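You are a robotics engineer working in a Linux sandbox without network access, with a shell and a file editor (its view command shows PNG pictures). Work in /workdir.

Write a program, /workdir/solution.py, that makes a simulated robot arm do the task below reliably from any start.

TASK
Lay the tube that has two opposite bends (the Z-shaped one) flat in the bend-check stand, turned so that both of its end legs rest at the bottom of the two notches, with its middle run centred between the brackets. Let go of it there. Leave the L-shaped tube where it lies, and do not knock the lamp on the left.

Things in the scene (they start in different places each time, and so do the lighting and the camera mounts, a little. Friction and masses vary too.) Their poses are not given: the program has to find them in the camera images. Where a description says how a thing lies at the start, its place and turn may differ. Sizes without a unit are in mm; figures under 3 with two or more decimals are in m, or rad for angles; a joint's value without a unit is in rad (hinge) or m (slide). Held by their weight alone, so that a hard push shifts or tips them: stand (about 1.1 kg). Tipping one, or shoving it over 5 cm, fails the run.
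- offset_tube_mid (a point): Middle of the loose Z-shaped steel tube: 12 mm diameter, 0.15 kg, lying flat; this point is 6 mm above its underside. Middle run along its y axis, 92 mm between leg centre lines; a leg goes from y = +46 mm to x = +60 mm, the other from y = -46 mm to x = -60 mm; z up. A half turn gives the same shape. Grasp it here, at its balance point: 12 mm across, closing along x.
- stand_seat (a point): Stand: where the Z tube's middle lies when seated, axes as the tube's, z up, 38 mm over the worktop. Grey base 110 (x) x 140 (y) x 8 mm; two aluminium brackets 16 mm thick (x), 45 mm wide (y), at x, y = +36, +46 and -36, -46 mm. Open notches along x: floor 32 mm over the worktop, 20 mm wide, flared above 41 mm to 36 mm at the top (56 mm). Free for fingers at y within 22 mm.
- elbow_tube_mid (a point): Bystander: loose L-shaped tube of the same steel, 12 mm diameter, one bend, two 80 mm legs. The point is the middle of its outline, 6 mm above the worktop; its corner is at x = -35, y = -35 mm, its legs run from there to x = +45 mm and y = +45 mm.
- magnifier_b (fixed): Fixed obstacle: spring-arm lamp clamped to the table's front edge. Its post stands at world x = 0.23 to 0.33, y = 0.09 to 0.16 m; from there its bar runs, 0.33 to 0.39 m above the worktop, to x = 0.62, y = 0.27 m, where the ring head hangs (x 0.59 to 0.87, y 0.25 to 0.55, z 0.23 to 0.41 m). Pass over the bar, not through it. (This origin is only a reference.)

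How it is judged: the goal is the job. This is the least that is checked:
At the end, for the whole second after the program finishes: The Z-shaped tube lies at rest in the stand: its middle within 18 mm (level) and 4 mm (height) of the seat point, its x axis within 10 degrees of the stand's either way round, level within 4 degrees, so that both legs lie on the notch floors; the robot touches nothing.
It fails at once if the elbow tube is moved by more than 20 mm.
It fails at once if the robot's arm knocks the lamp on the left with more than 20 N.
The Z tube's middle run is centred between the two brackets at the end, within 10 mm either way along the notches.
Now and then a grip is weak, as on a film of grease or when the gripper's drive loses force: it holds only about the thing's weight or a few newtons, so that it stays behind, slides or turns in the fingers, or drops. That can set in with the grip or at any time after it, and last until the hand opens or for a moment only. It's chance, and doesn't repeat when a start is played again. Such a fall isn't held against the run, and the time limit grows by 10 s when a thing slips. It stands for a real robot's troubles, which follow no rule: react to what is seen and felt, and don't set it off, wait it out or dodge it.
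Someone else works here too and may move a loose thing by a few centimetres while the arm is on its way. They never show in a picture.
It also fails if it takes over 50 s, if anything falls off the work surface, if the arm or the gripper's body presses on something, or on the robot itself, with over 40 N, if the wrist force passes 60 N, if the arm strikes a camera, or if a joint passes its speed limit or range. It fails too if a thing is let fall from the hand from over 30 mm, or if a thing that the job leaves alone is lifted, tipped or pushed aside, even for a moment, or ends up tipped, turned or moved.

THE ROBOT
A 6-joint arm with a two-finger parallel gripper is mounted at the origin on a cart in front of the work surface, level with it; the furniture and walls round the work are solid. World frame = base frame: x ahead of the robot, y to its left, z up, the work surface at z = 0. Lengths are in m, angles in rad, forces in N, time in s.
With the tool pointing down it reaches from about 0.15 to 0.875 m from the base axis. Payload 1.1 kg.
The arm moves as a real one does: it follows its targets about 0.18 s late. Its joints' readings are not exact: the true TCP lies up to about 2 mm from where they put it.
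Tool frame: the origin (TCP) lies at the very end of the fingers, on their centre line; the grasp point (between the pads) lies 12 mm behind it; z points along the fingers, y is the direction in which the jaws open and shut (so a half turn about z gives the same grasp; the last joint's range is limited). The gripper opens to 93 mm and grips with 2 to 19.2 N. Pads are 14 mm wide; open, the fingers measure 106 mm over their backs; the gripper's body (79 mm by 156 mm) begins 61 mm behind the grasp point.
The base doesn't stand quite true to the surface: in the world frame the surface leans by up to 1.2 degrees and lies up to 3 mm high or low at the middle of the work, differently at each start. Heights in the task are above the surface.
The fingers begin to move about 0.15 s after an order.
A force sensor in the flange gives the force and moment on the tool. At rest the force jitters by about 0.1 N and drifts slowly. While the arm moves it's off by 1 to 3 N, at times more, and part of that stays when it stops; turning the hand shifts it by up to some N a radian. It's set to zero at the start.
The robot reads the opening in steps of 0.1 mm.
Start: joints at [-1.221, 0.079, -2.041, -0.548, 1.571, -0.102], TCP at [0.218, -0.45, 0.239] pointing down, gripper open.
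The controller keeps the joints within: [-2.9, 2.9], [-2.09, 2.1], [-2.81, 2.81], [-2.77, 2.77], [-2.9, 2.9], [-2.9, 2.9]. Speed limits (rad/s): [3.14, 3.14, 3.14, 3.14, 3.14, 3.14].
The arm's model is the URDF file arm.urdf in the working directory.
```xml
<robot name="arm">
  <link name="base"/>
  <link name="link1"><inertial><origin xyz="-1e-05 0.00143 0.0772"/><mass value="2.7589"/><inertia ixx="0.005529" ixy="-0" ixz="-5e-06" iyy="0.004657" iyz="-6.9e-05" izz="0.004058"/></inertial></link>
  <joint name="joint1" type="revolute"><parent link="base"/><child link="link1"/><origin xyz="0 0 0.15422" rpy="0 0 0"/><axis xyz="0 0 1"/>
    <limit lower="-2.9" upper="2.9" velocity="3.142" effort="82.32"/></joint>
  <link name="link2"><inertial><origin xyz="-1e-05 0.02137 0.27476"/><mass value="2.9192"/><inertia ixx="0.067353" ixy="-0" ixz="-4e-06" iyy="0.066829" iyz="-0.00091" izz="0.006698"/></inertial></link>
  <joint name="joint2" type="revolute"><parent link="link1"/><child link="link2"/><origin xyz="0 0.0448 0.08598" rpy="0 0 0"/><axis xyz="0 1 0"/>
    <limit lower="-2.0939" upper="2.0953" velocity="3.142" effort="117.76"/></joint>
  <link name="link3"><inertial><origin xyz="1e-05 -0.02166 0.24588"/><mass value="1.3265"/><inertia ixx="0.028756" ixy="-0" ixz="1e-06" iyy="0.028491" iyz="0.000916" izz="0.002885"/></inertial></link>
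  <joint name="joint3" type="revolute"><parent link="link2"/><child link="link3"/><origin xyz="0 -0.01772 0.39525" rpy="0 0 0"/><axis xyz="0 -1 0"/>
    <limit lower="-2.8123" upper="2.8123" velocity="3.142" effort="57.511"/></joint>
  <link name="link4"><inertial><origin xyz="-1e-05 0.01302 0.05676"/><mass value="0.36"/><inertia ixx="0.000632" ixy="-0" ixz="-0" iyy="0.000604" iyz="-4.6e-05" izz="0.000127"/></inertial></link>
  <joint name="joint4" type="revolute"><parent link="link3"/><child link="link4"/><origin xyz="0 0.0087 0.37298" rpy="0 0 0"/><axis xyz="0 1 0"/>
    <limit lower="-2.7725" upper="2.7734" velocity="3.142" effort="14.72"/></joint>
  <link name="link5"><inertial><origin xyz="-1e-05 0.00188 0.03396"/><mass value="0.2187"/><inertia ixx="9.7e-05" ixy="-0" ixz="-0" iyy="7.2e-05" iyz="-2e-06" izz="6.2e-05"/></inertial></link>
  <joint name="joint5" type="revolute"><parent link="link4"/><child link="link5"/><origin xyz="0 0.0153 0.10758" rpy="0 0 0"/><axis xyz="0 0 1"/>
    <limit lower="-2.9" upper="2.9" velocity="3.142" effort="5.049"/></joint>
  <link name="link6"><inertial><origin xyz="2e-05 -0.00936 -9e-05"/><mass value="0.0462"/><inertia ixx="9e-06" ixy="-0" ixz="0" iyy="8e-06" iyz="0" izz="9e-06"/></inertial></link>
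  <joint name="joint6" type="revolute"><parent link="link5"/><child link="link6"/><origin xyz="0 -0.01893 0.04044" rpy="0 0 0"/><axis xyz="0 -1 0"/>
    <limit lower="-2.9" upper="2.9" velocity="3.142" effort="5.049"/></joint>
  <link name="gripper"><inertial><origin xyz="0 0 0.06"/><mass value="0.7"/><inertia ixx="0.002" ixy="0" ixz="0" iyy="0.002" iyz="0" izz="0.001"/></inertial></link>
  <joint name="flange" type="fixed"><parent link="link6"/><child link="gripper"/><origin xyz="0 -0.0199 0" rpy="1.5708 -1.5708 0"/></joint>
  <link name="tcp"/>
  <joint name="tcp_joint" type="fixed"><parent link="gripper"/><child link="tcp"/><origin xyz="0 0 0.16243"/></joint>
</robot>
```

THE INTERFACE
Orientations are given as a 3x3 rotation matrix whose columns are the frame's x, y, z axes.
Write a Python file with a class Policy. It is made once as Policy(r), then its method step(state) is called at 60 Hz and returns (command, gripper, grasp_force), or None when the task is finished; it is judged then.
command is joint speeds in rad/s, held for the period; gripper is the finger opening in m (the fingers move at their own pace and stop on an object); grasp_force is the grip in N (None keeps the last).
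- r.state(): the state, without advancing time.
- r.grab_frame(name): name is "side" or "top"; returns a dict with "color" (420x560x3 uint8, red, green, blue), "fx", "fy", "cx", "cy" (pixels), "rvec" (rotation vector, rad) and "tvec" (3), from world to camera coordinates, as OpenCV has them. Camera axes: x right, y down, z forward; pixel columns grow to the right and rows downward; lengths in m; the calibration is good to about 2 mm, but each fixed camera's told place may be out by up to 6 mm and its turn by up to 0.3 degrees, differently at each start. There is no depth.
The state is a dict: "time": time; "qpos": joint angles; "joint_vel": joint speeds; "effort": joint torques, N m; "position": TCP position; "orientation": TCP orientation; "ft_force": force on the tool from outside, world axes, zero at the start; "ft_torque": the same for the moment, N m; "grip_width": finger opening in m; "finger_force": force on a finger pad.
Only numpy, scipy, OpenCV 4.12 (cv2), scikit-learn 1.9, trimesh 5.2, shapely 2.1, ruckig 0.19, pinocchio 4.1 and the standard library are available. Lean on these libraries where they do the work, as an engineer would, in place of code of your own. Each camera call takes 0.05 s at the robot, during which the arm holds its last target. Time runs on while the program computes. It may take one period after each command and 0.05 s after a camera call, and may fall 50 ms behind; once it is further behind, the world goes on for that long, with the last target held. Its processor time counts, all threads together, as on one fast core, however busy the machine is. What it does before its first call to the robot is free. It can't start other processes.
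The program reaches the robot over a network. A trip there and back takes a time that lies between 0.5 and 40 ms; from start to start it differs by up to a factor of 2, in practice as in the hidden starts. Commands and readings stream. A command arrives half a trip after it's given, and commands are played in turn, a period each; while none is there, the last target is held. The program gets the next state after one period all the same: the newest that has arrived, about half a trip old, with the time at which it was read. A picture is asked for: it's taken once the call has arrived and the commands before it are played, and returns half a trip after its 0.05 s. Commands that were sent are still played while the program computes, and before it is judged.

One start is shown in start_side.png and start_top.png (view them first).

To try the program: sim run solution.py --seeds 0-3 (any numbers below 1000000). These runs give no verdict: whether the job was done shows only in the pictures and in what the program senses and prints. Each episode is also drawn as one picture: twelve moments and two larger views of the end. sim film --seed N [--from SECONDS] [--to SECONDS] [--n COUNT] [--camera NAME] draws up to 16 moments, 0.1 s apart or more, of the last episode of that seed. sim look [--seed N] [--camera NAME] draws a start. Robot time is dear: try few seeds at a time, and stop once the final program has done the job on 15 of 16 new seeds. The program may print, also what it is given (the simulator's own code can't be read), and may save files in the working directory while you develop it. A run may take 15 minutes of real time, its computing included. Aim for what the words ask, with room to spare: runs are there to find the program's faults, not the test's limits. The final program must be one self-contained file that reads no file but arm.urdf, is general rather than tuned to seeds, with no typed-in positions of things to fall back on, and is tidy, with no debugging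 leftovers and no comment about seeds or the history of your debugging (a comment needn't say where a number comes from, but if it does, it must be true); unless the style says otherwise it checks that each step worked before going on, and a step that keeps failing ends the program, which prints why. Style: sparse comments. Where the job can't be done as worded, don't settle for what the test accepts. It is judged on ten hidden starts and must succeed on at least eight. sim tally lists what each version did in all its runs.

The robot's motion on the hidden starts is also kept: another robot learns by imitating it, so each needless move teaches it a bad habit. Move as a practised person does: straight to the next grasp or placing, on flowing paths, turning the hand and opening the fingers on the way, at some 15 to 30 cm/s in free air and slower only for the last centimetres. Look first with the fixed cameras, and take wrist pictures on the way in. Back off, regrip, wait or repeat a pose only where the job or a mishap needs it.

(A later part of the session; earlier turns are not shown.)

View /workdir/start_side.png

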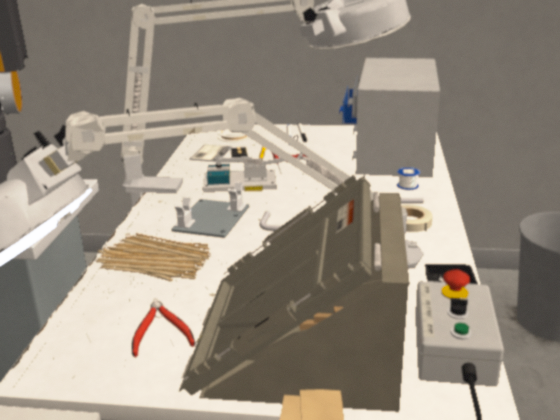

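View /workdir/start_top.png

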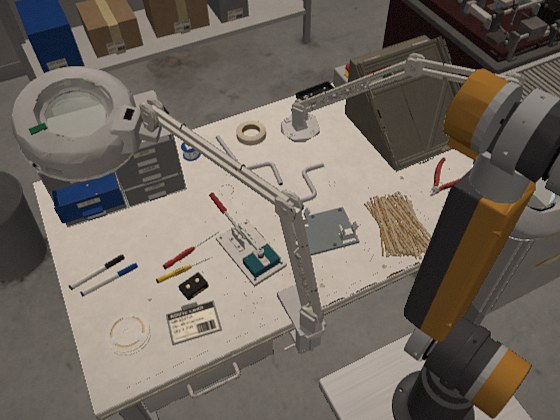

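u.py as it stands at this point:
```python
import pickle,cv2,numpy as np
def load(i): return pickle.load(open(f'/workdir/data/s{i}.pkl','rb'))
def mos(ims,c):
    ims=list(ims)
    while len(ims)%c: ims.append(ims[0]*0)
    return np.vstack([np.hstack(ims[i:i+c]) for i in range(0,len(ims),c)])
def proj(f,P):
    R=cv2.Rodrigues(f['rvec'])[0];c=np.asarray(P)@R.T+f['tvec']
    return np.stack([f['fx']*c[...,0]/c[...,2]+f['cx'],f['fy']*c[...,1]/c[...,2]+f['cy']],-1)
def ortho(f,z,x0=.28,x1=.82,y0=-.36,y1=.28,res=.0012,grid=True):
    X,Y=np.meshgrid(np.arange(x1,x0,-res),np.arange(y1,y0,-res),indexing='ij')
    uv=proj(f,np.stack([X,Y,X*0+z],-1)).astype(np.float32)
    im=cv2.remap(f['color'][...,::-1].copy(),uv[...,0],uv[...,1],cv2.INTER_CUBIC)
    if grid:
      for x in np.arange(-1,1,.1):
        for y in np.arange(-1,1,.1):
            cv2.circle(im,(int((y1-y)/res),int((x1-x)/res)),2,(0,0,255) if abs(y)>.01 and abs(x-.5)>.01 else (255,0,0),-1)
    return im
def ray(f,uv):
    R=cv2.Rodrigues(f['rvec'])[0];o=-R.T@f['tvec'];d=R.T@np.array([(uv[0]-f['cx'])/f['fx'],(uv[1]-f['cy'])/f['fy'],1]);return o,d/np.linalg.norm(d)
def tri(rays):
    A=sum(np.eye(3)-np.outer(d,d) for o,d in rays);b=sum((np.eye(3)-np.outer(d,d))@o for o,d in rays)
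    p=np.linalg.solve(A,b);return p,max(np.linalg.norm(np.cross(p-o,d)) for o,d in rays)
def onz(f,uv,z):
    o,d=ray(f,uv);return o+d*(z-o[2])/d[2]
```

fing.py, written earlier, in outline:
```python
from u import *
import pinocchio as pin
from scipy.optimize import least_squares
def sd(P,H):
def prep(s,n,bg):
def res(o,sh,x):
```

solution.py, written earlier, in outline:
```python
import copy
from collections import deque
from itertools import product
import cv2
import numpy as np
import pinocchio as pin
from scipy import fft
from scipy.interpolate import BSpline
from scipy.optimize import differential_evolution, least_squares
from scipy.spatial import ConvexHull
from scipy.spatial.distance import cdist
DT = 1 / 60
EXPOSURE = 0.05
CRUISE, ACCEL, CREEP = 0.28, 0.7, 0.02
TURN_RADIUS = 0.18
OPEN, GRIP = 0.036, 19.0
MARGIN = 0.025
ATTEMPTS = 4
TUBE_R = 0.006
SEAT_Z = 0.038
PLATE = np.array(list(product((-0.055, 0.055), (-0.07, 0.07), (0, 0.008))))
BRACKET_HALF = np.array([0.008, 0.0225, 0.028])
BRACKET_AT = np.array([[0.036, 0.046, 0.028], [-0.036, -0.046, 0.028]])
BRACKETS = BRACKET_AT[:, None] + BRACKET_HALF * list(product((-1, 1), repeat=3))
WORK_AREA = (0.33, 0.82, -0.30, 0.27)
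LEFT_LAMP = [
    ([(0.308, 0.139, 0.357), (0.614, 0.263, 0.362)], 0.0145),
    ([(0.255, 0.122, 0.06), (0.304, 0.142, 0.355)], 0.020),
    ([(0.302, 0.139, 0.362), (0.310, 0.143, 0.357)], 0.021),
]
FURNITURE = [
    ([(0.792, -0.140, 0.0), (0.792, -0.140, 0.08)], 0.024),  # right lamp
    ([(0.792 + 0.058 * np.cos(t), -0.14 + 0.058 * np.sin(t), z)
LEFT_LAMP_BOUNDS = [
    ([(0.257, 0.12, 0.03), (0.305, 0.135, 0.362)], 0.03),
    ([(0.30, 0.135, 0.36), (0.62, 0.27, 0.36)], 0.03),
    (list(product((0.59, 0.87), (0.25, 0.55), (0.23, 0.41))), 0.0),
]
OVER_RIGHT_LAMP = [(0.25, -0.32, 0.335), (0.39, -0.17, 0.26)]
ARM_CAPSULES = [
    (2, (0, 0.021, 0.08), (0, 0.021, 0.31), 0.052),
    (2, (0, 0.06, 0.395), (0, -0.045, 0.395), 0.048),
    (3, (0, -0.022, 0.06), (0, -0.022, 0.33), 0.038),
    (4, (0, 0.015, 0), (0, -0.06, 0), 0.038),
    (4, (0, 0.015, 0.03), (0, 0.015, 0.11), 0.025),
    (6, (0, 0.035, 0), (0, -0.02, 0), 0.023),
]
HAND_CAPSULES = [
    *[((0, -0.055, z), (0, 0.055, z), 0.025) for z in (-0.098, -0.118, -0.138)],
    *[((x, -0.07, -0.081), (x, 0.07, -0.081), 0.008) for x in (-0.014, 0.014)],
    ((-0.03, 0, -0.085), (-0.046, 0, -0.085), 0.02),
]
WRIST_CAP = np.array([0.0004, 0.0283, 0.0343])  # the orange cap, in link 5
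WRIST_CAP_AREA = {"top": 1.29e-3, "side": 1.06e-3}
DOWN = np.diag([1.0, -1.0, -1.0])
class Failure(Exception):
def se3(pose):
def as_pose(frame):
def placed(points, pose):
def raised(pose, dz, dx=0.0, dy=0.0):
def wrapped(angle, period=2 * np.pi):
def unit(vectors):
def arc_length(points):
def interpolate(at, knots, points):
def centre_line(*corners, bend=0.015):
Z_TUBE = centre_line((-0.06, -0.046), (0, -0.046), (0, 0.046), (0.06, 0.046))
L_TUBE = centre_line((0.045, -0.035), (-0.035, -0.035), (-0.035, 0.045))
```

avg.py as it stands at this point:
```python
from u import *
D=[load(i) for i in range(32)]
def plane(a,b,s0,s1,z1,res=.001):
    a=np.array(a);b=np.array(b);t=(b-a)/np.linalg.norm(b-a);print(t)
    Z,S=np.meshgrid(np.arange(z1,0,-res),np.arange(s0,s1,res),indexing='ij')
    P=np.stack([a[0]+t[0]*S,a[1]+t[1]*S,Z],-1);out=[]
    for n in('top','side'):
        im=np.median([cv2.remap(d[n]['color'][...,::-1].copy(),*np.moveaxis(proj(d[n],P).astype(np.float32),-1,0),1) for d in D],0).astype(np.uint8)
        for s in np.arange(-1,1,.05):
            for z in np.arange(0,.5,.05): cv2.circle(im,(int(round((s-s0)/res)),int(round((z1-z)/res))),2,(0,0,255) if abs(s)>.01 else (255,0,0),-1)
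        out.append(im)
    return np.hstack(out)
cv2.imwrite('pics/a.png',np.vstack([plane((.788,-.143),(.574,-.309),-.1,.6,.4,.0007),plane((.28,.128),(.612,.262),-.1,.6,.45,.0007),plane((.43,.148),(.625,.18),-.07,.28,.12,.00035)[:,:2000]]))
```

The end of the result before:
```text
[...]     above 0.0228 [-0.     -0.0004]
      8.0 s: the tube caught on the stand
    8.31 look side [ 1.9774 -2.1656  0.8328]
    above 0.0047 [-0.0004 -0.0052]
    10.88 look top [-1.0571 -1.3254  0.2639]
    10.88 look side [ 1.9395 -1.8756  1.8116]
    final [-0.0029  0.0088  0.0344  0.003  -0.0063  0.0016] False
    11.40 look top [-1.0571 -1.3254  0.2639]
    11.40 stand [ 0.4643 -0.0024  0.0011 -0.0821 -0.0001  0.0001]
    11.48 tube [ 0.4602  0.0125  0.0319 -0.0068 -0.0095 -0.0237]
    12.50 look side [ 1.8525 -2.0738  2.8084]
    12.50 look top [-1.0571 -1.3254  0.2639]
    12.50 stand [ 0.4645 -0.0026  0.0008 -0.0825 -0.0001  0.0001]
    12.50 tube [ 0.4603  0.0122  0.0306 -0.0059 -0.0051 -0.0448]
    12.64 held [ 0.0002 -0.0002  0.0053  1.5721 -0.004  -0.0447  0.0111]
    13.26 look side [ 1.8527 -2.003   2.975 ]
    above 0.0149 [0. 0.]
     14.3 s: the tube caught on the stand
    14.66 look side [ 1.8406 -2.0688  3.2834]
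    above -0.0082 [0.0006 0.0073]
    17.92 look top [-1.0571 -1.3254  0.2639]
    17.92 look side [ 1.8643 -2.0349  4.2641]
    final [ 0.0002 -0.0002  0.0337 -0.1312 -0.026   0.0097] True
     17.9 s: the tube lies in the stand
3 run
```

```bash
cd /workdir; cat > show.py <<'E'
import sys
from u import *
import solution as S
A=S.Arm()
def show(seed,idx=None,k=3,out='pics/a.png'):
    L=pickle.load(open(f'data/r{seed}.pkl','rb'));ims=[]
    for i,(n,f,st) in enumerate(L['frames']):
        if (idx and i not in idx) or (not idx and i<2): continue
        c=S.Camera(n,f);ev=[e for e in L['ev'] if e[1]<=i+1];c.shift=ev[-1][3][n]
        im=cv2.resize(f['color'][...,::-1],None,fx=k,fy=k,interpolation=cv2.INTER_CUBIC)
        def dots(P,col,r=1):
            for p in c.project(np.atleast_2d(P)):cv2.circle(im,tuple(((p+.5)*k).astype(int)),r,col,-1)
        t=[e for e in ev if e[0]=='tube'];s=[e for e in ev if e[0]=='stand']
        if t:dots(S.placed(S.Z_TUBE[::2],t[-1][2]),(0,0,255))
        if s:dots(S.placed(S.PLATE,s[-1][2]),(0,255,0))
        dots(A.cap(st['qpos']-.05*st['joint_vel']),(255,0,0),2);dots(st['position'],(0,255,255),2)
        im=im[60*k:270*k,220*k:420*k] if n=='top' else im[40*k:250*k,150*k:350*k]
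        im=im.copy();cv2.putText(im,f'{i} {st["time"]:.2f}',(5,20),0,.7,(0,255,255),2);ims.append(im)
    cv2.imwrite(out,mos(ims,3))
if __name__=='__main__': show(sys.argv[1],[int(a) for a in sys.argv[2:]])
E
python show.py 6 2 3 4 5 6 7 10 11 19
python - <<'E'
from u import *
np.set_printoptions(precision=2,suppress=True,linewidth=150)
L=pickle.load(open('data/r5.pkl','rb'))
for st,h,w in L['steps']:
    if 3.6<st['time']<5.9 or 6.9<st['time']<8.7: print('%.3f cmd %.1f z %.1f'%(st['time'],h[2]*1e3,st['position'][2]*1e3),st['ft_force'],'%.1f %.1f'%(st['grip_width']*1e3,st['finger_force']))
E
```

View /workdir/pics/a.png

```text
3.617 cmd 35.5 z 64.7 [-1.19 -0.98 -1.11] 36.0 0.0
3.633 cmd 33.3 z 61.5 [-1.29 -0.41 -1.45] 36.0 0.0
3.650 cmd 31.2 z 58.7 [-0.58  0.18 -1.65] 36.0 0.0
3.667 cmd 29.2 z 56.3 [-0.19 -0.53 -0.81] 36.0 0.0
3.683 cmd 27.4 z 54.2 [-0.23 -0.33  0.19] 36.0 0.0
3.700 cmd 25.7 z 52.2 [-0.26 -0.41  0.28] 36.0 0.0
3.717 cmd 24.1 z 50.4 [-0.14 -0.42  0.25] 36.0 0.0
3.733 cmd 22.6 z 48.6 [-0.21 -0.63 -0.62] 36.0 0.0
3.750 cmd 21.2 z 46.6 [-0.79 -1.67  0.55] 36.0 0.0
3.767 cmd 19.9 z 44.7 [-0.22 -1.79  0.79] 36.0 0.0
3.783 cmd 18.7 z 42.7 [-0.31 -1.46  0.46] 36.0 0.0
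3.800 cmd 17.6 z 40.6 [-0.07 -1.56  0.35] 36.0 0.0
3.817 cmd 16.5 z 38.6 [-0.25 -1.12 -0.25] 36.0 0.0
3.833 cmd 15.5 z 36.5 [-0.01 -1.69 -0.37] 36.0 0.0
3.850 cmd 14.6 z 34.4 [-0.89 -1.65  0.04] 36.0 0.0
3.867 cmd 13.8 z 32.5 [-0.   -1.06  0.06] 36.0 0.0
3.883 cmd 13.0 z 30.5 [-0.34 -0.57  0.29] 36.0 0.0
3.900 cmd 12.2 z 28.7 [-0.28 -0.14 -0.76] 36.0 0.0
3.917 cmd 11.5 z 27.0 [-0.14 -1.27 -0.83] 36.0 0.0
3.933 cmd 10.9 z 25.4 [-0.78 -1.65  0.46] 36.0 0.0
3.950 cmd 10.3 z 23.8 [-1.48 -0.76  0.37] 36.0 0.0
3.967 cmd 9.7 z 22.4 [-0.65 -0.52  1.06] 36.0 0.0
3.983 cmd 9.2 z 21.0 [ 0.26 -0.72  0.76] 36.0 0.0
4.000 cmd 8.7 z 19.8 [ 0.18 -1.02  0.1 ] 36.0 0.0
4.017 cmd 8.3 z 18.7 [ 0.25 -0.59  0.4 ] 36.0 0.0
4.033 cmd 7.9 z 17.6 [ 0.34 -1.26  0.88] 36.0 0.0
4.050 cmd 7.5 z 16.7 [ 0.39 -1.08  0.97] 36.0 0.0
4.067 cmd 7.1 z 15.7 [-0.4  -0.63  0.6 ] 36.0 0.0
4.083 cmd 6.9 z 14.9 [ 0.17 -0.74  0.32] 36.0 0.0
4.100 cmd 6.6 z 14.1 [-0.51 -0.77  0.77] 36.0 0.0
4.117 cmd 6.3 z 13.4 [-0.53 -0.88  0.57] 36.0 0.0
4.133 cmd 5.9 z 12.7 [-0.74 -0.67 -0.06] 36.0 0.0
4.150 cmd 5.6 z 12.1 [-0.47 -1.19 -0.04] 36.0 0.0
4.167 cmd 5.3 z 11.5 [-0.61 -0.94  0.43] 36.0 0.0
4.183 cmd 4.9 z 10.9 [-0.33 -0.82  0.35] 36.0 0.0
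4.200 cmd 4.6 z 10.4 [-0.85 -1.14  0.31] 36.0 0.0
4.217 cmd 4.3 z 9.9 [-0.18 -1.23  0.39] 36.0 0.0
4.233 cmd 3.9 z 9.5 [-0.56 -1.03  0.46] 36.0 0.0
4.250 cmd 3.6 z 9.1 [-0.43 -0.64  0.55] 36.0 0.0
4.267 cmd 3.3 z 8.7 [-0.37 -0.68  0.34] 36.0 0.0
4.283 cmd 2.9 z 8.3 [-0.51 -0.96  0.54] 36.0 0.0
4.300 cmd 2.6 z 7.9 [-1.12 -1.01  0.71] 36.0 0.0
4.317 cmd 2.3 z 7.6 [-0.61 -1.05  0.35] 36.0 0.0
4.333 cmd 1.9 z 7.2 [-0.43 -0.63  0.91] 36.0 0.0
4.350 cmd 1.6 z 6.8 [-0.26 -0.59  0.95] 36.0 0.0
4.367 cmd 1.3 z 6.5 [-0.06 -0.77  0.88] 36.0 0.0
4.383 cmd 0.9 z 6.1 [-0.29 -0.99  1.21] 36.0 0.0
4.400 cmd 0.6 z 5.8 [ 0.17 -0.96  1.3 ] 36.0 0.0
4.417 cmd 0.3 z 5.4 [ 0.13 -0.73  1.29] 36.0 0.0
4.433 cmd -0.1 z 5.0 [ 0.34 -0.79  1.23] 36.0 0.0
4.450 cmd -0.4 z 4.7 [-0.01 -0.15  1.35] 36.0 0.0
4.467 cmd -0.7 z 4.3 [-0.55  0.08  1.15] 36.0 0.0
4.483 cmd -1.1 z 4.0 [-0.29 -0.07  0.88] 36.0 0.0
4.500 cmd -1.4 z 3.6 [-0.19 -0.32  0.88] 36.0 0.0
4.517 cmd -1.7 z 3.3 [-0.3  -0.59  0.94] 36.0 0.0
4.533 cmd -2.1 z 2.9 [-0.6  -0.9   0.94] 36.0 0.0
4.550 cmd -2.4 z 2.6 [-0.36 -1.24  0.78] 36.0 0.0
4.567 cmd -2.7 z 2.2 [-0.2  -0.9   0.88] 36.0 0.0
4.583 cmd -3.1 z 1.8 [ 0.06 -1.21  0.99] 36.0 0.0
4.600 cmd -3.4 z 1.5 [-0.17 -1.37  0.88] 36.0 0.0
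4.617 cmd -3.7 z 1.1 [ 0.1  -0.91  0.88] 36.0 0.0
4.633 cmd -4.1 z 0.8 [ 0.29 -1.11  0.65] 36.0 0.0
4.650 cmd -4.4 z 0.5 [ 0.08 -0.74  0.51] 36.0 0.0
4.667 cmd -4.7 z 0.1 [ 0.27 -0.69  0.66] 36.0 0.0
4.683 cmd -5.1 z -0.2 [-0.01 -0.82  0.51] 36.0 0.0
4.700 cmd -5.4 z -0.6 [-0.12 -1.13  0.83] 36.0 0.0
4.717 cmd -5.7 z -0.9 [ 0.01 -0.88  0.59] 36.0 0.0
4.733 cmd -6.1 z -1.3 [-0.05 -0.42  0.59] 36.0 0.0
4.750 cmd -6.4 z -1.6 [-0.28 -0.57  0.6 ] 36.0 0.0
4.767 cmd -6.7 z -2.0 [-0.48 -1.08  0.35] 36.0 0.0
4.783 cmd -7.1 z -2.3 [-0.13 -1.19  0.45] 36.0 0.0
4.800 cmd -7.4 z -2.6 [-0.16 -0.99 -0.12] 36.0 0.0
4.817 cmd -7.7 z -3.0 [-0.22 -0.76 -0.03] 36.0 0.0
4.833 cmd -8.1 z -3.3 [-0.28 -0.88  0.23] 36.0 0.0
4.850 cmd -8.4 z -3.6 [-0.6  -0.51  0.21] 36.0 0.0
4.867 cmd -5.7 z -3.9 [-4.55 -0.06  6.8 ] 36.0 3.7
4.883 cmd -3.9 z -3.9 [-9.48  1.32 11.58] 36.0 5.7
4.900 cmd -3.1 z -4.0 [-11.77   1.8   14.57] 36.0 7.2
4.917 cmd -3.1 z -4.0 [-13.09   1.97  15.62] 36.0 7.7
4.933 cmd -3.1 z -4.0 [-14.28   2.25  16.22] 35.9 7.9
4.950 cmd -3.1 z -4.0 [-14.54   2.66  16.66] 35.9 8.2
4.967 cmd -3.1 z -4.0 [-14.46   2.49  16.46] 35.9 7.9
4.983 cmd -3.1 z -4.0 [-14.37   2.28  16.41] 35.9 8.0
5.000 cmd -3.1 z -4.0 [-13.57   2.38  14.8 ] 35.9 7.2
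5.017 cmd -3.1 z -3.9 [-11.29   2.22  11.89] 35.9 5.8
5.033 cmd -3.1 z -3.9 [-9.05  1.8   9.45] 35.9 4.5
5.050 cmd -3.1 z -3.9 [-7.36  1.27  7.24] 35.9 3.5
5.067 cmd -3.1 z -3.8 [-5.77  0.92  6.08] 36.0 2.7
5.208 cmd -2.9 z -3.8 [0.16 0.32 1.15] 11.1 19.1
5.225 cmd -2.5 z -3.8 [ 0.17 -0.33  0.77] 11.0 19.1
5.242 cmd -1.9 z -3.8 [ 0.19 -0.8   0.51] 11.0 19.0
5.258 cmd -1.2 z -3.9 [ 0.41 -0.71  0.06] 11.0 19.0
5.275 cmd -0.2 z -3.9 [ 0.06 -0.82  0.  ] 10.9 19.0
5.292 cmd 1.0 z -3.8 [-0.12 -0.65 -0.71] 10.9 19.0
5.308 cmd 2.3 z -3.8 [ 0.31 -0.93 -1.02] 10.9 19.0
5.325 cmd 3.9 z -3.7 [ 0.15 -0.7  -1.06] 10.9 18.9
5.342 cmd 5.6 z -3.7 [-0.05 -0.69 -1.69] 10.9 18.9
5.358 cmd 7.6 z -3.5 [-0.   -0.51 -1.56] 10.9 18.9
5.375 cmd 9.7 z -3.2 [-0.19 -0.57 -1.68] 10.9 18.9
5.392 cmd 12.1 z -2.9 [ 0.24 -0.32 -2.42] 10.9 18.9
5.408 cmd 14.6 z -2.4 [ 0.29 -0.38 -2.16] 10.9 18.9
5.425 cmd 17.3 z -1.8 [-0.41 -0.77 -2.63] 10.9 18.9
5.442 cmd 20.2 z -1.0 [-0.31 -0.91 -2.97] 10.9 18.9
5.458 cmd 23.3 z -0.0 [ 0.03 -0.75 -3.33] 10.9 18.9
5.475 cmd 26.6 z 1.1 [ 0.02 -1.4  -3.24] 10.9 18.9
5.492 cmd 30.0 z 2.4 [-0.06 -1.37 -2.91] 10.9 18.9
5.508 cmd 33.6 z 3.9 [-0.49 -1.35 -2.33] 10.9 18.9
5.525 cmd 37.4 z 5.5 [-0.16 -0.82 -2.63] 10.9 18.9
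5.542 cmd 41.2 z 7.4 [ 0.17 -0.77 -2.88] 10.9 18.9
5.558 cmd 45.2 z 9.5 [ 0.55 -1.   -2.84] 10.9 18.9
5.575 cmd 49.1 z 11.8 [ 0.63 -1.02 -3.07] 10.9 18.9
5.592 cmd 53.1 z 14.2 [ 0.8  -0.99 -3.13] 10.9 18.9
5.608 cmd 56.7 z 16.8 [ 0.   -0.75 -3.34] 10.9 18.9
5.625 cmd 60.1 z 19.7 [-0.53 -1.07 -3.17] 10.9 18.9
5.642 cmd 63.2 z 22.7 [-0.56 -0.83 -2.38] 10.9 18.9
5.658 cmd 66.0 z 25.8 [-0.82 -1.26 -3.05] 10.9 18.9
5.675 cmd 68.5 z 29.1 [ 0.54 -1.97 -3.11] 10.9 18.9
5.692 cmd 70.6 z 32.4 [ 0.58 -1.34 -1.99] 10.9 18.9
5.708 cmd 72.6 z 36.0 [ 0.48 -1.7  -1.21] 10.9 18.9
5.725 cmd 74.3 z 39.5 [ 0.79  0.48 -1.36] 10.9 18.9
5.742 cmd 75.8 z 43.1 [ 0.22 -0.05 -2.07] 10.9 18.9
5.758 cmd 77.1 z 46.7 [ 0.04 -1.09 -1.88] 10.9 18.9
5.775 cmd 78.4 z 50.2 [ 0.32 -0.59 -0.61] 10.9 18.9
5.792 cmd 79.5 z 53.6 [ 0.02 -1.74 -1.3 ] 10.9 18.9
5.808 cmd 80.5 z 56.9 [ 0.38 -1.94  0.23] 10.9 18.9
5.825 cmd 81.4 z 60.0 [ 0.19 -1.54  0.62] 10.9 18.9
5.842 cmd 82.2 z 62.9 [ 0.31 -1.11  0.39] 10.9 18.9
5.858 cmd 83.0 z 65.6 [ 0.33 -0.87 -0.02] 10.9 18.9
5.875 cmd 83.7 z 68.1 [-0.4  -1.63 -0.11] 10.9 18.9
5.892 cmd 84.3 z 70.4 [ 0.31 -1.15 -0.92] 10.9 18.9
6.908 cmd 64.0 z 83.0 [ 1.81  0.22 -1.62] 10.9 18.9
6.925 cmd 62.8 z 82.0 [ 1.17 -0.09 -1.71] 10.9 18.9
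6.942 cmd 61.7 z 80.9 [ 1.54  0.84 -1.86] 10.9 18.9
6.958 cmd 60.6 z 79.7 [ 1.84  0.37 -1.23] 10.9 18.9
6.975 cmd 59.7 z 78.5 [ 1.11  0.14 -1.69] 10.9 18.9
6.992 cmd 58.7 z 77.2 [ 1.34  0.29 -1.78] 10.9 18.9
7.008 cmd 57.9 z 75.8 [ 1.15 -0.01 -1.36] 10.9 18.9
7.025 cmd 57.1 z 74.4 [ 1.91 -0.42 -1.6 ] 10.9 18.9
7.042 cmd 56.3 z 73.0 [ 1.9  -0.12 -1.07] 10.9 18.9
7.058 cmd 55.9 z 71.7 [ 1.35 -0.04 -0.74] 10.9 18.9
7.075 cmd 55.2 z 70.3 [ 0.89 -0.4  -1.19] 10.9 18.9
7.092 cmd 54.5 z 69.0 [ 1.06 -0.85 -0.91] 10.9 18.9
7.108 cmd 53.9 z 67.7 [ 1.41 -0.29 -1.48] 10.9 18.9
7.125 cmd 53.2 z 66.5 [ 1.36 -0.86 -0.84] 10.9 18.9
7.142 cmd 52.5 z 65.3 [ 1.39 -0.63 -1.6 ] 10.9 18.9
7.158 cmd 51.9 z 64.1 [ 0.86 -0.93 -1.38] 10.9 18.9
7.175 cmd 51.2 z 63.0 [ 0.78 -0.36 -0.94] 10.9 18.9
7.192 cmd 50.5 z 61.9 [ 1.32 -0.12 -0.79] 10.9 18.9
7.208 cmd 49.9 z 60.8 [ 0.94 -0.26 -1.01] 10.9 18.9
7.225 cmd 49.2 z 59.9 [ 1.64 -0.5  -1.11] 10.9 18.9
7.242 cmd 48.5 z 58.9 [ 1.31 -0.52 -1.05] 10.9 18.9
7.258 cmd 47.9 z 58.1 [ 1.46 -1.16 -1.03] 10.9 18.9
7.275 cmd 47.2 z 57.2 [ 1.33 -1.41 -0.66] 10.9 18.9
7.292 cmd 46.5 z 56.4 [ 1.36 -0.64 -1.53] 10.9 18.9
7.308 cmd 45.9 z 55.6 [ 0.88 -0.52 -1.62] 10.9 18.9
7.325 cmd 45.2 z 54.8 [ 1.29 -0.42 -0.76] 10.9 18.9
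7.342 cmd 44.5 z 54.0 [ 1.14 -0.39 -0.85] 10.9 18.9
7.358 cmd 43.9 z 53.3 [ 1.63  0.05 -1.02] 10.9 18.9
7.375 cmd 43.2 z 52.5 [ 2.23 -0.52 -1.35] 10.9 18.9
7.392 cmd 42.5 z 51.8 [ 2.27 -1.22 -1.71] 10.9 18.9
7.408 cmd 41.9 z 51.1 [ 1.72 -0.81 -1.13] 10.9 18.9
7.425 cmd 41.2 z 50.3 [ 1.51 -0.61 -0.85] 10.9 18.9
7.442 cmd 40.5 z 49.6 [ 1.26 -0.45 -0.8 ] 10.9 18.9
7.458 cmd 39.9 z 48.9 [ 1.67 -0.59 -1.08] 10.9 18.9
7.475 cmd 39.2 z 48.2 [ 1.81 -0.02 -1.08] 10.9 18.9
7.492 cmd 38.6 z 47.5 [ 2.39  0.18 -1.03] 10.9 18.9
7.508 cmd 37.9 z 46.8 [ 1.9   0.25 -1.14] 10.9 18.9
7.525 cmd 37.3 z 46.1 [ 1.39 -0.25 -0.83] 10.9 18.9
7.542 cmd 36.8 z 45.4 [ 1.22 -0.17 -0.86] 10.9 18.9
7.558 cmd 36.2 z 44.7 [ 1.8  -0.2  -1.02] 10.9 18.9
7.575 cmd 35.7 z 44.0 [ 1.73 -0.34 -1.51] 10.9 18.9
7.592 cmd 35.1 z 43.3 [ 1.61 -0.81 -1.4 ] 10.9 18.9
7.608 cmd 34.6 z 42.6 [ 1.62 -0.73 -1.28] 10.9 18.9
7.625 cmd 34.1 z 41.9 [ 1.48 -0.67 -1.58] 10.9 18.9
7.642 cmd 33.7 z 41.2 [ 1.82 -0.17 -1.61] 10.9 18.9
7.658 cmd 33.2 z 40.6 [ 1.53 -0.34 -1.29] 10.9 18.9
7.675 cmd 32.8 z 39.9 [ 1.4  -0.52 -1.32] 10.9 18.9
7.692 cmd 32.3 z 39.3 [ 1.06 -0.81 -1.18] 10.9 18.9
7.708 cmd 31.9 z 38.7 [ 1.28 -1.03 -1.24] 10.9 18.9
7.725 cmd 31.5 z 38.1 [ 1.44 -0.69 -1.6 ] 10.9 18.9
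7.742 cmd 31.1 z 37.5 [ 1.3  -0.16 -1.3 ] 10.9 18.9
7.758 cmd 30.7 z 36.9 [ 1.67 -0.26 -1.06] 10.9 18.9
7.775 cmd 30.4 z 36.4 [ 1.51  0.03 -0.96] 10.9 18.9
7.792 cmd 30.0 z 35.8 [ 1.12 -0.1  -0.74] 10.9 18.9
7.808 cmd 29.7 z 35.3 [ 1.31  0.02 -1.42] 10.9 18.9
7.825 cmd 29.4 z 34.8 [ 1.44 -0.2  -1.87] 10.9 18.9
7.842 cmd 29.0 z 34.3 [ 1.5  -0.69 -1.76] 10.9 18.9
7.858 cmd 28.7 z 33.9 [ 1.61 -0.63 -1.8 ] 10.9 18.9
7.875 cmd 28.4 z 33.4 [ 1.59 -0.65 -1.4 ] 10.9 18.9
7.892 cmd 28.0 z 33.0 [ 1.6  -0.21 -1.21] 10.9 18.9
7.908 cmd 27.7 z 32.6 [ 1.59 -0.75 -0.99] 10.9 18.9
7.925 cmd 27.4 z 32.2 [ 1.38 -0.47 -1.24] 10.9 18.9
7.942 cmd 27.0 z 31.8 [ 1.71 -0.19 -1.16] 10.9 18.9
7.958 cmd 26.7 z 31.4 [ 1.23  0.02 -1.29] 10.9 18.9
7.975 cmd 26.4 z 31.0 [ 1.92  0.16 -0.72] 10.9 18.9
7.992 cmd 26.0 z 30.7 [ 2.05 -0.1  -0.73] 10.9 18.9
8.008 cmd 28.2 z 30.4 [-0.6   0.42  6.13] 10.9 18.9
8.025 cmd 29.8 z 30.4 [0.61 0.47 7.79] 10.9 18.9
8.042 cmd 30.4 z 30.4 [-0.67  0.22  9.73] 10.9 18.9
8.058 cmd 30.4 z 30.3 [-1.14  0.22 11.76] 10.9 18.9
8.075 cmd 30.4 z 30.3 [-1.63 -0.   13.83] 10.9 18.9
8.092 cmd 30.4 z 30.3 [-1.49  0.07 14.31] 10.9 18.9
8.108 cmd 30.4 z 30.3 [-1.35  0.21 13.16] 10.9 18.9
8.125 cmd 30.4 z 30.3 [-1.61  0.17 12.16] 10.9 18.9
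8.142 cmd 30.4 z 30.3 [-0.78  0.14 11.17] 10.9 18.9
8.158 cmd 30.4 z 30.3 [0.83 0.   9.06] 10.9 18.9
8.175 cmd 30.4 z 30.4 [ 2.04 -0.45  6.66] 10.9 18.9
8.192 cmd 30.4 z 30.4 [ 2.6  -0.34  5.21] 10.9 18.9
8.208 cmd 30.4 z 30.4 [ 2.25 -0.14  4.81] 10.9 18.9
8.225 cmd 30.4 z 30.4 [ 2.74 -0.54  1.32] 11.3 0.2
8.242 cmd 30.4 z 30.2 [ 0.95  0.23 -0.48] 13.0 0.0
8.258 cmd 30.4 z 30.0 [1.66 0.66 0.1 ] 15.7 0.0
8.275 cmd 30.6 z 29.9 [ 1.38  0.26 -0.05] 19.1 0.0
8.292 cmd 31.0 z 29.9 [ 1.45  0.09 -0.15] 22.9 0.0
8.308 cmd 31.6 z 29.9 [ 1.69 -0.1   0.14] 26.8 0.0
8.325 cmd 32.4 z 30.0 [1.51 0.1  0.36] 29.5 0.0
8.342 cmd 33.4 z 30.0 [1.55 0.03 0.22] 31.4 0.0
8.358 cmd 34.5 z 30.0 [1.86 0.04 0.28] 32.8 0.0
8.375 cmd 35.9 z 30.1 [ 1.82 -0.48 -0.32] 33.7 0.0
8.392 cmd 37.4 z 30.2 [ 2.04 -0.16 -0.12] 34.4 0.0
8.408 cmd 39.2 z 30.3 [ 2.11  0.1  -0.35] 34.9 0.0
8.425 cmd 41.1 z 30.5 [ 2.11 -0.17 -0.62] 35.2 0.0
8.442 cmd 43.3 z 30.8 [ 1.8   0.01 -0.32] 35.4 0.0
8.458 cmd 45.6 z 31.1 [ 1.93  0.41 -0.82] 35.6 0.0
8.475 cmd 48.1 z 31.6 [ 2.21  0.3  -0.28] 35.7 0.0
8.492 cmd 50.9 z 32.2 [ 2.15  0.23 -0.85] 35.8 0.0
8.508 cmd 53.8 z 32.9 [ 1.78 -0.17 -0.58] 35.9 0.0
8.525 cmd 56.9 z 33.9 [ 1.81 -0.34 -0.82] 35.9 0.0
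8.542 cmd 60.2 z 35.0 [ 1.71  0.65 -0.59] 35.9 0.0
8.558 cmd 63.4 z 36.2 [ 2.75  0.74 -1.11] 36.0 0.0
8.575 cmd 66.5 z 37.7 [ 2.4   0.65 -0.95] 36.0 0.0
8.592 cmd 69.3 z 39.3 [ 2.09  0.68 -0.75] 36.0 0.0
8.608 cmd 71.9 z 41.2 [ 1.78 -0.2  -0.29] 36.0 0.0
8.625 cmd 74.4 z 43.2 [ 1.65  0.12 -0.64] 36.0 0.0
8.642 cmd 76.7 z 45.3 [ 2.4   0.15 -0.72] 36.0 0.0
8.658 cmd 78.8 z 47.6 [ 1.58  0.21 -0.52] 36.0 0.0
8.675 cmd 80.8 z 50.0 [ 2.5  -0.18 -1.06] 36.0 0.0
8.692 cmd 82.7 z 52.5 [ 2.31 -1.04 -1.17] 36.0 0.0
```

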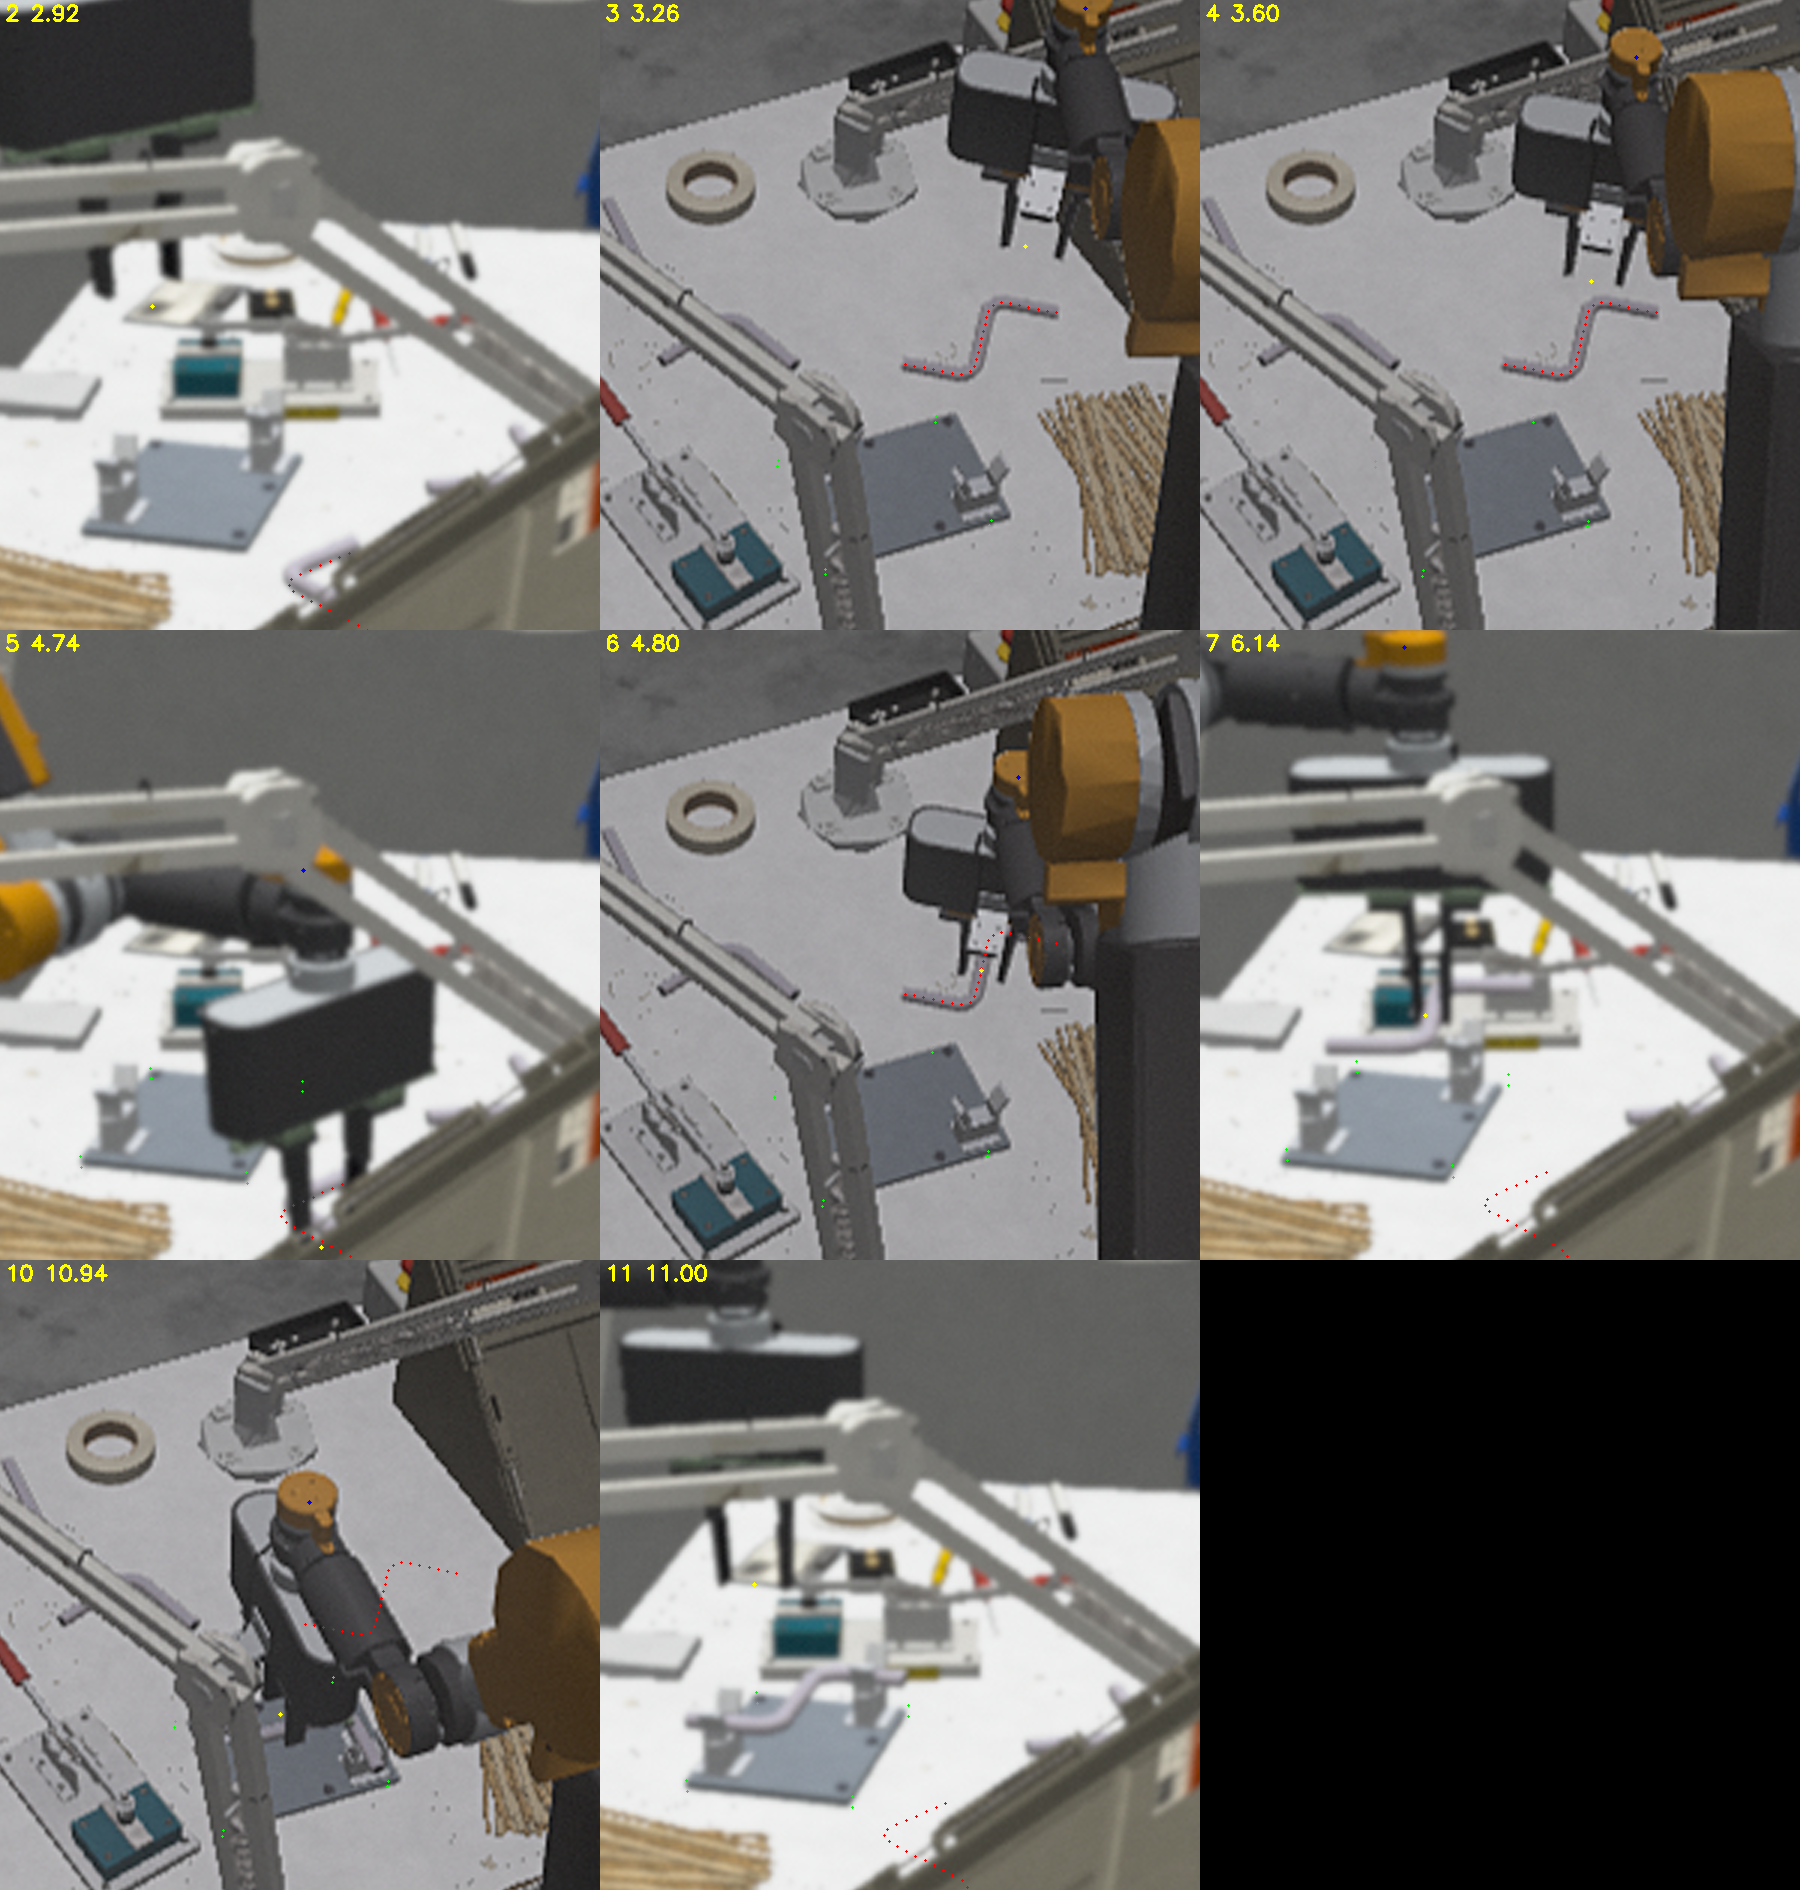

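```bash
cd /workdir; cat > cal.py <<'E'
import sys
from fing import *
import solution as S
from scipy.interpolate import CubicHermiteSpline as H
A=S.Arm();rows=[]
for seed in sys.argv[1:]:
    L=pickle.load(open(f'data/r{seed}.pkl','rb'));bg={n:f for n,f,_ in L['frames'][:2]};prev=None
    sts=sorted([s[0] for s in L['steps']]+[f[2] for f in L['frames']],key=lambda s:s['time'])
    for n,f,st in L['frames'][2:]:
        pre=[s for s in sts if s['time']<st['time']-.01][-1]
        h=H([pre['time'],st['time']],[pre['qpos'],st['qpos']],[pre['joint_vel'],st['joint_vel']]);out=[]
        q=h(st['time']-.05);c,T5=cap({n:f,'st':{'qpos':q}},n)
        for lag in(.04,.05,.06): out.append(c-proj(f,A.cap(h(st['time']-lag))))
        T=A.tool(q);s={n:f,'st':dict(position=T.translation.copy(),orientation=T.rotation.copy(),grip_width=st['grip_width'])}
        if np.abs(out[1]).max()>12: continue
        o=prep(s,n,bg);fs=least_squares(lambda x:res(o,x,[.0056,.0061,.0083,.41,1.13]),out[1],loss='soft_l1',f_scale=.15).x if len(o[2])>30 else None
        col=f['color'].astype(float);m=((col[...,0]-col[...,2])/(col[...,0]+10)>.42).astype(np.uint8);nl,lab,stats,cen=cv2.connectedComponentsWithStats(m);j=np.argmin(np.linalg.norm(cen-c,axis=1))
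        cam=S.Camera(n,f);P=A.cap(q);d=S.unit(ray(f,c)[0]-P);cs=abs(d@T5.rotation[:,1]);ar=stats[j,4]/cam.scale(P)**2*1e3
        print(seed,n,'t %.2f gap %.3f z %.3f v %.2f'%(st['time'],st['time']-pre['time'],T.translation[2],np.linalg.norm(A.cap(h(st['time']-.04))-A.cap(h(st['time']-.06)))/.02),np.round(out,2).ravel(),'fing',None if fs is None else fs.round(2),'cos %.2f area %.2f'%(cs,ar))
E
python cal.py 4 5 6 | sort -s -k1,2
```

```text
4 side t 3.97 gap 0.067 z 0.096 v 0.10 [-2.04 -0.96 -1.86 -0.48 -1.66  0.04] fing [-1.9 -0.4] cos 0.21 area 1.02
4 side t 5.91 gap 0.058 z 0.003 v 0.00 [-1.95 -0.   -1.95 -0.01 -1.94 -0.02] fing [-0.95 -1.36] cos 0.28 area 1.09
4 side t 7.08 gap 0.067 z 0.099 v 0.28 [ 1.01 -0.29 -0.56 -0.28 -2.14 -0.28] fing [-0.67  0.12] cos 0.20 area 1.00
4 side t 9.85 gap 0.067 z 0.111 v 0.02 [-2.04 -0.05 -2.04 -0.17 -2.05 -0.3 ] fing [-1.96 -0.1 ] cos 0.19 area 0.98
4 top t 3.62 gap 0.058 z 0.145 v 0.26 [ 1.55  3.9   0.47  4.34 -0.6   4.75] fing [0.7  3.62] cos 0.62 area 1.21
4 top t 3.90 gap 0.058 z 0.104 v 0.15 [0.86 3.43 0.51 3.87 0.13 4.32] fing [0.69 3.52] cos 0.64 area 1.21
4 top t 4.77 gap 0.067 z 0.074 v 0.15 [0.62 3.2  0.56 3.61 0.49 3.98] fing [0.82 2.95] cos 0.65 area 1.22
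4 top t 5.97 gap 0.067 z 0.003 v 0.00 [0.62 3.72 0.63 3.73 0.63 3.75] fing [  1.81 -14.86] cos 0.68 area 1.21
4 top t 9.78 gap 0.058 z 0.110 v 0.03 [0.34 4.67 0.35 4.57 0.36 4.46] fing [0.6  3.86] cos 0.69 area 1.21
5 side t 5.13 gap 0.067 z -0.004 v 0.00 [-1.53 -3.   -1.52 -3.   -1.51 -3.01] fing None cos 0.29 area 0.99
5 side t 6.66 gap 0.067 z 0.091 v 0.25 [-1.26 -2.18 -2.17 -2.31 -3.08 -2.44] fing [-1.78 -1.84] cos 0.18 area 0.97
5 side t 9.37 gap 0.058 z 0.104 v 0.02 [-2.96 -2.41 -2.96 -2.52 -2.97 -2.64] fing [-2.38 -2.51] cos 0.16 area 0.97
5 top t 3.23 gap 0.058 z 0.149 v 0.26 [1.53 0.79 0.88 0.98 0.24 1.15] fing [0.83 1.34] cos 0.58 area 1.19
5 top t 3.57 gap 0.067 z 0.089 v 0.26 [ 1.6  -0.46  1.35  0.33  1.07  1.08] fing [1.02 1.  ] cos 0.60 area 1.23
5 top t 9.31 gap 0.067 z 0.103 v 0.03 [0.81 1.5  0.81 1.4  0.81 1.3 ] fing [0.84 0.98] cos 0.69 area 1.21
6 side t 4.74 gap 0.058 z 0.002 v 0.00 [ 9.51 -2.01  9.52 -2.02  9.52 -2.02] fing None cos 0.31 area 0.23
6 side t 6.14 gap 0.058 z 0.094 v 0.23 [ 2.48 -2.05  1.95 -2.26  1.42 -2.48] fing [ 1.83 -2.47] cos 0.21 area 0.96
6 side t 7.22 gap 0.067 z 0.067 v 0.11 [ 2.07 -0.98  2.03 -1.63  1.98 -2.25] fing [ 2.51 -2.21] cos 0.22 area 0.97
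6 side t 8.38 gap 0.067 z 0.061 v 0.10 [ 1.84 -1.18  1.79 -1.76  1.72 -2.31] fing [ 2.06 -3.6 ] cos 0.23 area 1.00
6 side t 11.00 gap 0.058 z 0.108 v 0.02 [ 1.9  -1.6   1.86 -1.69  1.81 -1.79] fing [ 2.22 -2.44] cos 0.18 area 0.95
6 side t 12.57 gap 0.067 z 0.026 v 0.01 [ 1.68 -2.41  1.68 -2.36  1.68 -2.29] fing [ 2.07 15.37] cos 0.25 area 1.00
6 side t 13.32 gap 0.067 z 0.066 v 0.20 [ 2.04 -0.26  1.98 -1.28  1.94 -2.3 ] fing [1.59 2.39] cos 0.23 area 1.01
6 side t 14.72 gap 0.058 z 0.059 v 0.12 [ 1.71 -1.56  1.64 -2.22  1.57 -2.86] fing [ 2.49 -5.61] cos 0.27 area 1.05
6 side t 18.03 gap 0.058 z 0.109 v 0.02 [ 1.94 -1.9   1.86 -1.98  1.78 -2.07] fing [ 2.1  -2.37] cos 0.23 area 0.98
6 top t 3.26 gap 0.058 z 0.155 v 0.26 [-0.12 -1.45 -0.84 -1.2  -1.56 -0.97] fing [-1.15 -0.19] cos 0.60 area 1.24
6 top t 3.60 gap 0.058 z 0.088 v 0.26 [-1.17 -2.24 -1.43 -1.36 -1.71 -0.49] fing [-1.08 -0.26] cos 0.63 area 1.22
6 top t 10.94 gap 0.067 z 0.107 v 0.03 [-1.25 -3.37 -1.28 -3.37 -1.31 -3.36] fing [-0.37  6.86] cos 0.72 area 0.84
6 top t 11.47 gap 0.067 z 0.100 v 0.16 [-1.09 -3.16 -1.13 -3.24 -1.18 -3.37] fing [-0.5  -0.19] cos 0.71 area 0.84
6 top t 12.62 gap 0.058 z 0.025 v 0.00 [-1.12 -3.17 -1.12 -3.15 -1.12 -3.14] fing None cos 0.74 area 0.88
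6 top t 17.98 gap 0.058 z 0.108 v 0.03 [-1.12 -3.45 -1.05 -3.47 -0.99 -3.49] fing [-1.2   4.09] cos 0.70 area 0.84
```

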